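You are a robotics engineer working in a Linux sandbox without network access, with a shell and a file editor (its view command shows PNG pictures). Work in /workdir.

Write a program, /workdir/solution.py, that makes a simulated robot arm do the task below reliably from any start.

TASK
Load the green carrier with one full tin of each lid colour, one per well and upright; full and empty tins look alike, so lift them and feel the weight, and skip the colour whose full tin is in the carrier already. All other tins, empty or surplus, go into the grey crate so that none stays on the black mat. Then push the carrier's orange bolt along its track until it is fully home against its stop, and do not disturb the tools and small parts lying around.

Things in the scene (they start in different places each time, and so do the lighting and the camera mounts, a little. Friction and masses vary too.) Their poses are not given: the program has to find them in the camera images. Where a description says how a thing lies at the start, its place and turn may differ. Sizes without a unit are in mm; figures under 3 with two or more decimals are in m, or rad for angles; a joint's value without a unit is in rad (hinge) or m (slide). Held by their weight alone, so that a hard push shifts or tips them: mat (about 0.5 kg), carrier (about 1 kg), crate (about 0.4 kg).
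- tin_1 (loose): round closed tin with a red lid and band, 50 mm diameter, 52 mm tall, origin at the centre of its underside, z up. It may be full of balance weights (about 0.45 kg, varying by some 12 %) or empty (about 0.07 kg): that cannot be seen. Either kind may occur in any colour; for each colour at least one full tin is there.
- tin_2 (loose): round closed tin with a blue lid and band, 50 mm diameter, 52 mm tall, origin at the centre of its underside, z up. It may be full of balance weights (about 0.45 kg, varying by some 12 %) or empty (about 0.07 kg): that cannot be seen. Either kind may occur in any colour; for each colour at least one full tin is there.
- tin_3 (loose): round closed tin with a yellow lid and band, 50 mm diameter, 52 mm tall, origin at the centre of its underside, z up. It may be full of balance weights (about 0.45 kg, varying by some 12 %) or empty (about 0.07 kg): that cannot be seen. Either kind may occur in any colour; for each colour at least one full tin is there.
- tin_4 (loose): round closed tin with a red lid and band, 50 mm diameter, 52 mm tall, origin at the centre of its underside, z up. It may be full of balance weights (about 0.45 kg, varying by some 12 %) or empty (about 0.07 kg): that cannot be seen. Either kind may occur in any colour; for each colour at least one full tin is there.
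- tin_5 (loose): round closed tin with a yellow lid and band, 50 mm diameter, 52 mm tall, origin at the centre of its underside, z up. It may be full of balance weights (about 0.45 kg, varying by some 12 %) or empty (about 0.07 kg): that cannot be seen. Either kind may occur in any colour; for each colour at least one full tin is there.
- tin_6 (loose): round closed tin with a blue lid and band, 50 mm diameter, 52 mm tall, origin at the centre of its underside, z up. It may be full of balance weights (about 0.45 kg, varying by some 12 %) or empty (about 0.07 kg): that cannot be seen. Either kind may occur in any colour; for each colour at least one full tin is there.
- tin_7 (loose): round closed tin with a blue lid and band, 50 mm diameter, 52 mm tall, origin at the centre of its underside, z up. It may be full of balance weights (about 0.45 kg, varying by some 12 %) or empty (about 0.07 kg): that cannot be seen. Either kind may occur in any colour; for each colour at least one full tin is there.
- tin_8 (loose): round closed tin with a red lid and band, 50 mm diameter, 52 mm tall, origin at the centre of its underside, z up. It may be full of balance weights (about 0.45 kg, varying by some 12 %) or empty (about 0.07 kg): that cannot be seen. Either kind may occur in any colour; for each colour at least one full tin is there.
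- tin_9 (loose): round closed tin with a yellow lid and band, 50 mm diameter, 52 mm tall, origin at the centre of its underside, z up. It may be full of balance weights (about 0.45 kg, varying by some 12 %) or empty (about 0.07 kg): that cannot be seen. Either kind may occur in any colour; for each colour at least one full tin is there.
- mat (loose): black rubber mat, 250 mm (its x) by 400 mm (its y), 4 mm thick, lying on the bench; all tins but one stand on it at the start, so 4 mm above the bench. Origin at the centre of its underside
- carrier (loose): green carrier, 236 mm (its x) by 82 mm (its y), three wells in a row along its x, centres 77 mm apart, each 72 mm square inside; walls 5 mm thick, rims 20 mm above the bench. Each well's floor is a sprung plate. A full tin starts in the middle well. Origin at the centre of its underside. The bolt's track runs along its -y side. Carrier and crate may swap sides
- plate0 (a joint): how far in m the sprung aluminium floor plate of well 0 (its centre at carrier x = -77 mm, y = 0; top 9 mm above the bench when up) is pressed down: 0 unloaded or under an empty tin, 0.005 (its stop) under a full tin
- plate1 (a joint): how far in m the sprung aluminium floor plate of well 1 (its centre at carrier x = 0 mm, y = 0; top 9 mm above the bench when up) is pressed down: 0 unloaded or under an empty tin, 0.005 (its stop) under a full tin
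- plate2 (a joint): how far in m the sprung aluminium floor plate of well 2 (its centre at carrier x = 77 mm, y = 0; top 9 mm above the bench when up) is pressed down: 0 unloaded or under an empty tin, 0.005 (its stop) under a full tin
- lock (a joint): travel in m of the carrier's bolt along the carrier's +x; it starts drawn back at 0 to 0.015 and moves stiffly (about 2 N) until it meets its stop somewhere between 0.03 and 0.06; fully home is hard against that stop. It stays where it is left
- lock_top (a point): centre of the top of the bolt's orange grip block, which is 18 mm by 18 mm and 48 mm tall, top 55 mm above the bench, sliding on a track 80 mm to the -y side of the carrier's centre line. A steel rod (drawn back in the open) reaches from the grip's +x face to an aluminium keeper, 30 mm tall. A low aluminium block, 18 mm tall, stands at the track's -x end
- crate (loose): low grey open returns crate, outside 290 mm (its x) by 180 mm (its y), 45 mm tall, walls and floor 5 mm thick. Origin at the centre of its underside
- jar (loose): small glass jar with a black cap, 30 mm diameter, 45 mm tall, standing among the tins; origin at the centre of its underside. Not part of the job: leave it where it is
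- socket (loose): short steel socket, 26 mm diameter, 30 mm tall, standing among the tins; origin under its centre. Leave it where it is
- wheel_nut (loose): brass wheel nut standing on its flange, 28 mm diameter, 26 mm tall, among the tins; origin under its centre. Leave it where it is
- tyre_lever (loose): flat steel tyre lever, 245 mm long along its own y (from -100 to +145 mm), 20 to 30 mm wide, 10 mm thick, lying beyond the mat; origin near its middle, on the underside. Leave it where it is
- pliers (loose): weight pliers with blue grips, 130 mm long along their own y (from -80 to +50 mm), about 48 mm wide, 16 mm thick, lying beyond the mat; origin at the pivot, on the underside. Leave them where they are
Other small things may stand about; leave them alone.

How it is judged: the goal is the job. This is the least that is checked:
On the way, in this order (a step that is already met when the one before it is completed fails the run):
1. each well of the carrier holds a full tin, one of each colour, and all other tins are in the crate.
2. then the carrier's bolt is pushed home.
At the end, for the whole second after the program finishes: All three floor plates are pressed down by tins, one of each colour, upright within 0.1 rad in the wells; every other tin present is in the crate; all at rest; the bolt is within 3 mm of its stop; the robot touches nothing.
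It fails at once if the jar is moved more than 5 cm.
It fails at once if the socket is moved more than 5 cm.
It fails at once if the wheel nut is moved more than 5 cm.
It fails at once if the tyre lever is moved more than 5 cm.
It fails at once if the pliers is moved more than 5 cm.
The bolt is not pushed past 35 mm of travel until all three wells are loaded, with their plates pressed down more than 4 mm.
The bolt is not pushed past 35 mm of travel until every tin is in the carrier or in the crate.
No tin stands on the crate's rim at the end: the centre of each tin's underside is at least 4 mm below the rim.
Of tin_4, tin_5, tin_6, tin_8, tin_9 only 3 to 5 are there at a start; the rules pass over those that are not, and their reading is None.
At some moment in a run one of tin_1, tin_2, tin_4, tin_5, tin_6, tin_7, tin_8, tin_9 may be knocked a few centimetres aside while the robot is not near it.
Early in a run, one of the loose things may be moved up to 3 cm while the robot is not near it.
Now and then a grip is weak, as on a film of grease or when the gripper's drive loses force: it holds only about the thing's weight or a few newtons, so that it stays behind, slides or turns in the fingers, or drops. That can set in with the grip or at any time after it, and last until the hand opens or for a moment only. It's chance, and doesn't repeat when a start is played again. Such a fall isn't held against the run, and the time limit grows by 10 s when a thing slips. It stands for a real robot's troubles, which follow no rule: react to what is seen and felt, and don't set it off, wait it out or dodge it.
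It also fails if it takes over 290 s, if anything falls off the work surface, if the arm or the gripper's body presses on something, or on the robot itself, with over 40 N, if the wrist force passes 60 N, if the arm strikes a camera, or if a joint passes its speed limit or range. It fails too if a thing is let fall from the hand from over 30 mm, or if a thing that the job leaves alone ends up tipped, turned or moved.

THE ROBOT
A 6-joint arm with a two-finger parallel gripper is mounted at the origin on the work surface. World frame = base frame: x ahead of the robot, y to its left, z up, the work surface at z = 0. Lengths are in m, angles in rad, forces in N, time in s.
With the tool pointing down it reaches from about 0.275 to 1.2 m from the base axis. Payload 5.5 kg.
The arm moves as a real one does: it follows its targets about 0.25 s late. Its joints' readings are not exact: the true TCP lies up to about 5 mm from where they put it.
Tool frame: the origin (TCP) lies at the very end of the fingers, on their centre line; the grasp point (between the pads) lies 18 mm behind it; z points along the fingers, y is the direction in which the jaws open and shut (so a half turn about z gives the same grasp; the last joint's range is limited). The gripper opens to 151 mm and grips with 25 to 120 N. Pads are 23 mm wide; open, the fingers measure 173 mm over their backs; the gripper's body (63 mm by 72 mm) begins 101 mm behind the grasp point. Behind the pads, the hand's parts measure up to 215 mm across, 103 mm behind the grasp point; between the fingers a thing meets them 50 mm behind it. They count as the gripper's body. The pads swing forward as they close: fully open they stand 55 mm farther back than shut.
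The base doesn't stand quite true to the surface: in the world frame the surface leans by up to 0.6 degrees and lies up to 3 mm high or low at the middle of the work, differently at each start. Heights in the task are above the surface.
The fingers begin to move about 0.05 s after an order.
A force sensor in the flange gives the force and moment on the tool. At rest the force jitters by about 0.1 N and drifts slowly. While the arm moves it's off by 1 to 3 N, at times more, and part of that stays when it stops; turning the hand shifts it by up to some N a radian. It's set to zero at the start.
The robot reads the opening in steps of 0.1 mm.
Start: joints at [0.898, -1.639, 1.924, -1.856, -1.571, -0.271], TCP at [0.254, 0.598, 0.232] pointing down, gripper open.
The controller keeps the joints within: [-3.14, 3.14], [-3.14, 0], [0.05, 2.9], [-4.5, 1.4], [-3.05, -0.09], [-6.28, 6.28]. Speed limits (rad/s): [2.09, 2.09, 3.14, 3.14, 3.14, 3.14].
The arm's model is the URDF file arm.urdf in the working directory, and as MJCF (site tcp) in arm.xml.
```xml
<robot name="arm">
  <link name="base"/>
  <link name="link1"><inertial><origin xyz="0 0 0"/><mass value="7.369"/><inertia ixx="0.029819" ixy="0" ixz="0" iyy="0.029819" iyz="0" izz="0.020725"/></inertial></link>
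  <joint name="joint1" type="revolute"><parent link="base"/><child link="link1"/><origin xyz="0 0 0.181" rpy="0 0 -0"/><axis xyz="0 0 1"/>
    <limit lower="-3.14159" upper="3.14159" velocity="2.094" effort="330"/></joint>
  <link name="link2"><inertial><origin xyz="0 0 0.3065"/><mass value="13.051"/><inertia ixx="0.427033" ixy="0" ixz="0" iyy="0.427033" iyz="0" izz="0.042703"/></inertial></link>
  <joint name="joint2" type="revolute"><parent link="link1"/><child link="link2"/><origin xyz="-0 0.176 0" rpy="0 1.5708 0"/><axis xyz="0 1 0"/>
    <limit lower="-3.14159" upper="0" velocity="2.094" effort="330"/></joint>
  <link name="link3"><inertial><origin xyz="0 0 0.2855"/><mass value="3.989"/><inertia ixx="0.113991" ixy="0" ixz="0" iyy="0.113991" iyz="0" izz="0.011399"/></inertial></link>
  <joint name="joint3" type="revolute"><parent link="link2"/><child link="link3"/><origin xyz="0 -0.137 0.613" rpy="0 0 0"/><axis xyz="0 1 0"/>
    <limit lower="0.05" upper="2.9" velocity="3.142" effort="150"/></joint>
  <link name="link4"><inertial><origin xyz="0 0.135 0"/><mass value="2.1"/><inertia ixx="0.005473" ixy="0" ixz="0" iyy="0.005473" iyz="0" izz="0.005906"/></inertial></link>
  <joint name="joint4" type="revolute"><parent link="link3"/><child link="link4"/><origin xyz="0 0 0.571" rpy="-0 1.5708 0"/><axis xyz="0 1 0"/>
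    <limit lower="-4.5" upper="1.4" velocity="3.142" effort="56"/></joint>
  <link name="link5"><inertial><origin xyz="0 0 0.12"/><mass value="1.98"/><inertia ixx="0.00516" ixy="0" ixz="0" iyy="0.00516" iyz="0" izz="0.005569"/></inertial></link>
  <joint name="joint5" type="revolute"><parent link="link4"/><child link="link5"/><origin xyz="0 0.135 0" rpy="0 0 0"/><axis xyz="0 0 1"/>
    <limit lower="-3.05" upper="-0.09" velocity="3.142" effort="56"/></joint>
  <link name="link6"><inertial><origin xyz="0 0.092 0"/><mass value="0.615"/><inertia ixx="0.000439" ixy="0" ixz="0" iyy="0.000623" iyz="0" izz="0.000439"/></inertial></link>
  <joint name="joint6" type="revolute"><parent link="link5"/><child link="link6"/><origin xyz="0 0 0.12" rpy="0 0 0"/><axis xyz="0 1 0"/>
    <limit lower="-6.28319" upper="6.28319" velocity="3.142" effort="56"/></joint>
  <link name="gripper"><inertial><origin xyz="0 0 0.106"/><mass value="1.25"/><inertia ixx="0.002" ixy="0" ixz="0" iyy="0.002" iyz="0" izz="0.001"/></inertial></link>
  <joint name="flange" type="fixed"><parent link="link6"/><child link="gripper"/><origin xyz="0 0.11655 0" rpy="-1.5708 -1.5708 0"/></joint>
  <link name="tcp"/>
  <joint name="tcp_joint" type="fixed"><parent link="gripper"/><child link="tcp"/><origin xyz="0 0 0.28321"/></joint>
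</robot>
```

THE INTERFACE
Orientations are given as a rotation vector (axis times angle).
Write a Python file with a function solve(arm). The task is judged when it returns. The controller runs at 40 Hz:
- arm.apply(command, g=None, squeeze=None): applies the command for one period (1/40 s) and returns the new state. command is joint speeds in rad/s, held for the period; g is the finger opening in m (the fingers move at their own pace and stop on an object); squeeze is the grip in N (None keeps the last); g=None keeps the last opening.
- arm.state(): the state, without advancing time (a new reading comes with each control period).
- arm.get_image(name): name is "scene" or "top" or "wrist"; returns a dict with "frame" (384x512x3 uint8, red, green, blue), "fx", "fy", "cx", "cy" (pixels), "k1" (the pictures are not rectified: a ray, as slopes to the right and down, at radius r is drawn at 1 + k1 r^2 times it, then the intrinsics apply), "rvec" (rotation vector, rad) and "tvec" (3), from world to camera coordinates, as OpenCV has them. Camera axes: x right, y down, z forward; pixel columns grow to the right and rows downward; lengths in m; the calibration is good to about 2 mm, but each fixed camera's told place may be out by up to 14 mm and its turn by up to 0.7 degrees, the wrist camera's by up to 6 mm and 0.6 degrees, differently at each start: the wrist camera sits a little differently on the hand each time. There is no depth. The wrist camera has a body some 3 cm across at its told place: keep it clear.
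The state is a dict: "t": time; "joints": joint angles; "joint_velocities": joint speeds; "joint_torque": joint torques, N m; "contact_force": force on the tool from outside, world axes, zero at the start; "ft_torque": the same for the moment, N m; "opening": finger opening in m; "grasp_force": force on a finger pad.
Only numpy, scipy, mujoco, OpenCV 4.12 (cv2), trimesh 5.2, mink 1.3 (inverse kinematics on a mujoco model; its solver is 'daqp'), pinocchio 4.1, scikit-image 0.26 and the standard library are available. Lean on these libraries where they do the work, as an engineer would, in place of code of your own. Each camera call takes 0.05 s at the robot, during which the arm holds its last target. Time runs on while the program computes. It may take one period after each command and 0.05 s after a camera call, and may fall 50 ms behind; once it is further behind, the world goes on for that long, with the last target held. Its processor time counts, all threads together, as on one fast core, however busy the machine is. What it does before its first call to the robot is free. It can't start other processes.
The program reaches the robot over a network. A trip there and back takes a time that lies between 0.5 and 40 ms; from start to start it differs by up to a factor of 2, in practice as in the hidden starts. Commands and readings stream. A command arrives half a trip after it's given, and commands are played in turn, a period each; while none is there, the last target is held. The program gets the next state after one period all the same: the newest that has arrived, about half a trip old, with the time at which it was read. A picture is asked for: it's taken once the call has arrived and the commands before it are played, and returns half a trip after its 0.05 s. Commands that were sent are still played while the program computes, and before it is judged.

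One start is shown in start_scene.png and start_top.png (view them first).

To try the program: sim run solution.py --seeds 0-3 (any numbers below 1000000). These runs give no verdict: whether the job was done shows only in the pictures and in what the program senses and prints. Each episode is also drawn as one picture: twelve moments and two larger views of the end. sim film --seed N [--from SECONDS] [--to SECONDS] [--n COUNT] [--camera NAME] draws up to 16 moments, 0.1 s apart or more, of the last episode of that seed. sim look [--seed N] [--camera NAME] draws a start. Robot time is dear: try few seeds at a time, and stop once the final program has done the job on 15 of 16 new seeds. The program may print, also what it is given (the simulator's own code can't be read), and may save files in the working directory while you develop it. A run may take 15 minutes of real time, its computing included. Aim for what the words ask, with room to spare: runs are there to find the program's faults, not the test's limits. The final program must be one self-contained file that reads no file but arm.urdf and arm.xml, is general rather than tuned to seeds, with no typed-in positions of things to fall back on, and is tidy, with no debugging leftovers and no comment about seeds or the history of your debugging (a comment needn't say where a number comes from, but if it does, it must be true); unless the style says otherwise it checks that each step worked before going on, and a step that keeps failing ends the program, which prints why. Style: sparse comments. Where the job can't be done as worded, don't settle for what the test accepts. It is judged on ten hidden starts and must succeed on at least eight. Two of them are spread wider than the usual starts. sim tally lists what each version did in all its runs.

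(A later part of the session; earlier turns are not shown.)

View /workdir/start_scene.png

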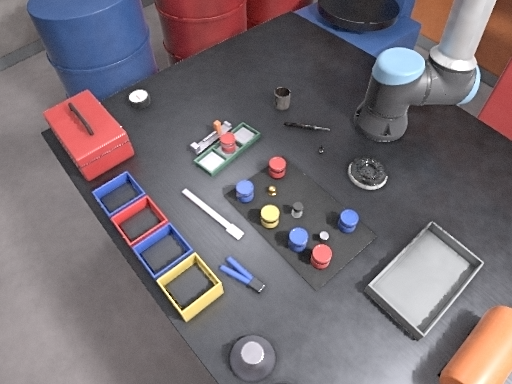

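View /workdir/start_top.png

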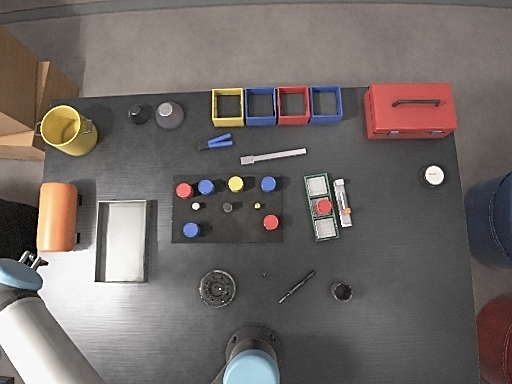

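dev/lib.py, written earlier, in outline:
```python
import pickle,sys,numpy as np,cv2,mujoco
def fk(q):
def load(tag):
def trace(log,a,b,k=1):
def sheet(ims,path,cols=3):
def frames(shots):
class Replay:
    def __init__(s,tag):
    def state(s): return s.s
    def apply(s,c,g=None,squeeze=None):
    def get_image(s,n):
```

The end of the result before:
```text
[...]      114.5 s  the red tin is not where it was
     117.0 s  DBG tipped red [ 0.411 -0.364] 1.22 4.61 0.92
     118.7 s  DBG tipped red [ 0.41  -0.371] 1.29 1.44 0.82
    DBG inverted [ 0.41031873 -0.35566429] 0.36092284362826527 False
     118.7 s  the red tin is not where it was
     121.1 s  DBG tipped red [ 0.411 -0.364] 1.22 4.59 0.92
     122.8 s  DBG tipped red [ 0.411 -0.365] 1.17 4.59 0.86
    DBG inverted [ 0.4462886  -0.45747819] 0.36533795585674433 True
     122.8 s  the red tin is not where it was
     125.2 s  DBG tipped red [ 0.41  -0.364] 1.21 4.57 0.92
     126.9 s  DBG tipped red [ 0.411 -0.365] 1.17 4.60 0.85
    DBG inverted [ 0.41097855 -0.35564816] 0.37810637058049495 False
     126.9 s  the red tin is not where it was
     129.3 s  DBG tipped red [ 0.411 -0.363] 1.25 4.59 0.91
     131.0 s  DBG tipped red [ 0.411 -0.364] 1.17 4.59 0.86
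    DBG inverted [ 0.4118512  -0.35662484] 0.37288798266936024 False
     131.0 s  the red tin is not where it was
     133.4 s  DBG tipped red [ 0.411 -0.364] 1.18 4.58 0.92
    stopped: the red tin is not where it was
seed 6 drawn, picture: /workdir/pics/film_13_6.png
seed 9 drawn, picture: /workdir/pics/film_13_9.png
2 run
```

```bash
cd /workdir; python - <<'E'
import sys;sys.path.insert(0,'dev')
from lib import *
log,shots=load('cab7')
F=[f for f,s in zip(frames(shots),shots) if any(abs(s['state']['t']-t)<.3 for t in(35,65.2,76.1,113.8,137,147.1,152.2))]
log,shots=load('d918')
F+=[f for f,s in zip(frames(shots),shots) if any(abs(s['state']['t']-t)<.3 for t in(35.2,55.7,66.1,98.2,100))]
sheet(F[:12],'pics/m.png',3)
log,shots=load('cab7'); trace(log,138,147,10)
E
sim film --seed 9 --from 32.3 --to 33.8 --n 16 --camera scene
```

View /workdir/pics/m.png

```text
138.01 [ 492.18 -330.3    89.85] [-4.8 -2.8 -0.5] op 68.0 gf 0.0 0.068 cmd 0.022
138.26 [ 475.84 -332.23   80.17] [-4.5 -2.7  0.5] op 68.0 gf 0.0 0.068 cmd 0.000
138.51 [ 472.45 -332.63   78.17] [-4.3 -2.6  0.2] op 68.0 gf 0.0 0.068 cmd 0.006
138.76 [ 471.91 -332.74   77.07] [-4.5 -2.5  0.5] op 68.0 gf 0.0 0.068 cmd 0.092
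139.01 [ 471.85 -332.79   70.35] [-4.2 -2.8 -0.2] op 68.0 gf 0.0 0.068 cmd 0.089
139.26 [ 471.75 -332.69   60.68] [-4.5 -2.8 -0.4] op 68.0 gf 0.0 0.068 cmd 0.003
139.51 [ 471.74 -332.68   56.72] [-4.3 -2.2  0.1] op 68.0 gf 0.0 0.068 cmd 0.000
139.76 [ 471.76 -332.7    55.9 ] [-4.1 -2.5  0.5] op 68.0 gf 0.0 0.068 cmd 0.012
140.01 [ 471.78 -332.72   54.88] [-4.5 -2.8  0.2] op 68.0 gf 0.0 0.068 cmd 0.027
140.26 [ 471.77 -332.71   52.54] [-4.5 -2.2  0.2] op 68.0 gf 0.0 0.068 cmd 0.027
140.51 [ 471.77 -332.71   49.66] [-4.3 -2.4  0.4] op 68.0 gf 0.0 0.068 cmd 0.027
140.76 [ 471.77 -332.71   46.68] [-4.6 -3.  -0.1] op 68.0 gf 0.0 0.068 cmd 0.027
141.01 [ 471.77 -332.71   43.69] [-4.6 -2.6 -0.2] op 68.0 gf 0.0 0.068 cmd 0.027
141.26 [ 471.76 -332.71   40.69] [-4.4 -2.7  0.2] op 68.0 gf 0.0 0.068 cmd 0.027
141.51 [ 471.77 -332.71   37.69] [-4.3 -2.7 -0.2] op 68.0 gf 0.0 0.068 cmd 0.027
141.76 [ 471.76 -332.71   34.69] [-4.6 -2.3 -0.1] op 68.0 gf 0.0 0.068 cmd 0.027
142.01 [ 471.76 -332.7    31.69] [-5.  -2.   0.1] op 68.0 gf 0.0 0.068 cmd 0.027
142.26 [ 471.76 -332.7    28.69] [-4.2 -1.9  0.5] op 68.0 gf 0.0 0.068 cmd 0.028
142.51 [ 471.76 -332.71   25.7 ] [-5.3 -2.1  0.6] op 68.0 gf 0.0 0.068 cmd 0.028
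142.76 [ 471.76 -332.7    22.7 ] [-4.2 -2.4  0.2] op 68.0 gf 0.0 0.068 cmd 0.028
143.01 [ 471.76 -332.7    19.7 ] [-4.7 -2.3  0.3] op 68.0 gf 0.0 0.068 cmd 0.028
143.26 [ 471.76 -332.7    16.7 ] [-4.3 -2.6  0.4] op 68.0 gf 0.0 0.068 cmd 0.028
143.51 [ 471.76 -332.7    13.7 ] [-4.2 -2.6 -0.1] op 68.0 gf 0.0 0.068 cmd 0.025
143.76 [ 471.75 -332.69   10.98] [-4.6 -2.2  0.2] op 68.0 gf 0.0 0.068 cmd 0.005
144.01 [ 471.75 -332.69    9.6 ] [-4.7 -2.5  0.1] op 68.0 gf 0.0 0.068 cmd 0.000
144.26 [ 471.76 -332.69    9.3 ] [-4.8 -2.3  0.2] op 68.0 gf 0.0 0.0668421052631579 cmd 0.019
144.51 [ 471.85 -332.97   10.19] [-4.1 -3.2  0.6] op 57.8 gf 0.0 0.05526315789473685 cmd 0.019
144.76 [ 471.46 -332.23   11.34] [-4.5 -2.5 -5.4] op 53.9 gf 27.1 0.0 cmd 0.000
145.01 [ 471.44 -332.16   12.43] [-4.6 -2.4 -5.6] op 53.9 gf 28.3 0.0 cmd 0.014
145.26 [ 471.37 -332.08   14.29] [-4.8 -1.9 -5.6] op 53.9 gf 28.4 0.0 cmd 0.159
145.51 [ 471.4  -332.11   25.61] [-4.3 -3.  -6.3] op 53.9 gf 28.5 0.0 cmd 0.204
145.76 [ 471.53 -332.27   45.4 ] [-4.7 -2.6 -5.3] op 53.9 gf 28.5 0.0 cmd 0.200
146.01 [ 471.58 -332.34   67.38] [-4.3 -2.5 -5.3] op 53.9 gf 28.5 0.0 cmd 0.158
146.26 [ 471.62 -332.4    86.64] [-3.7 -2.5 -5.1] op 53.9 gf 28.4 0.0 cmd 0.018
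146.51 [ 471.55 -332.3    95.08] [-4.6 -1.9 -5.5] op 53.9 gf 28.3 0.0 cmd 0.000
146.76 [ 471.48 -332.21   96.85] [-4.6 -2.4 -5.4] op 53.9 gf 28.3 0.0 cmd 0.000
picture: /workdir/pics/part_3_9.png
```

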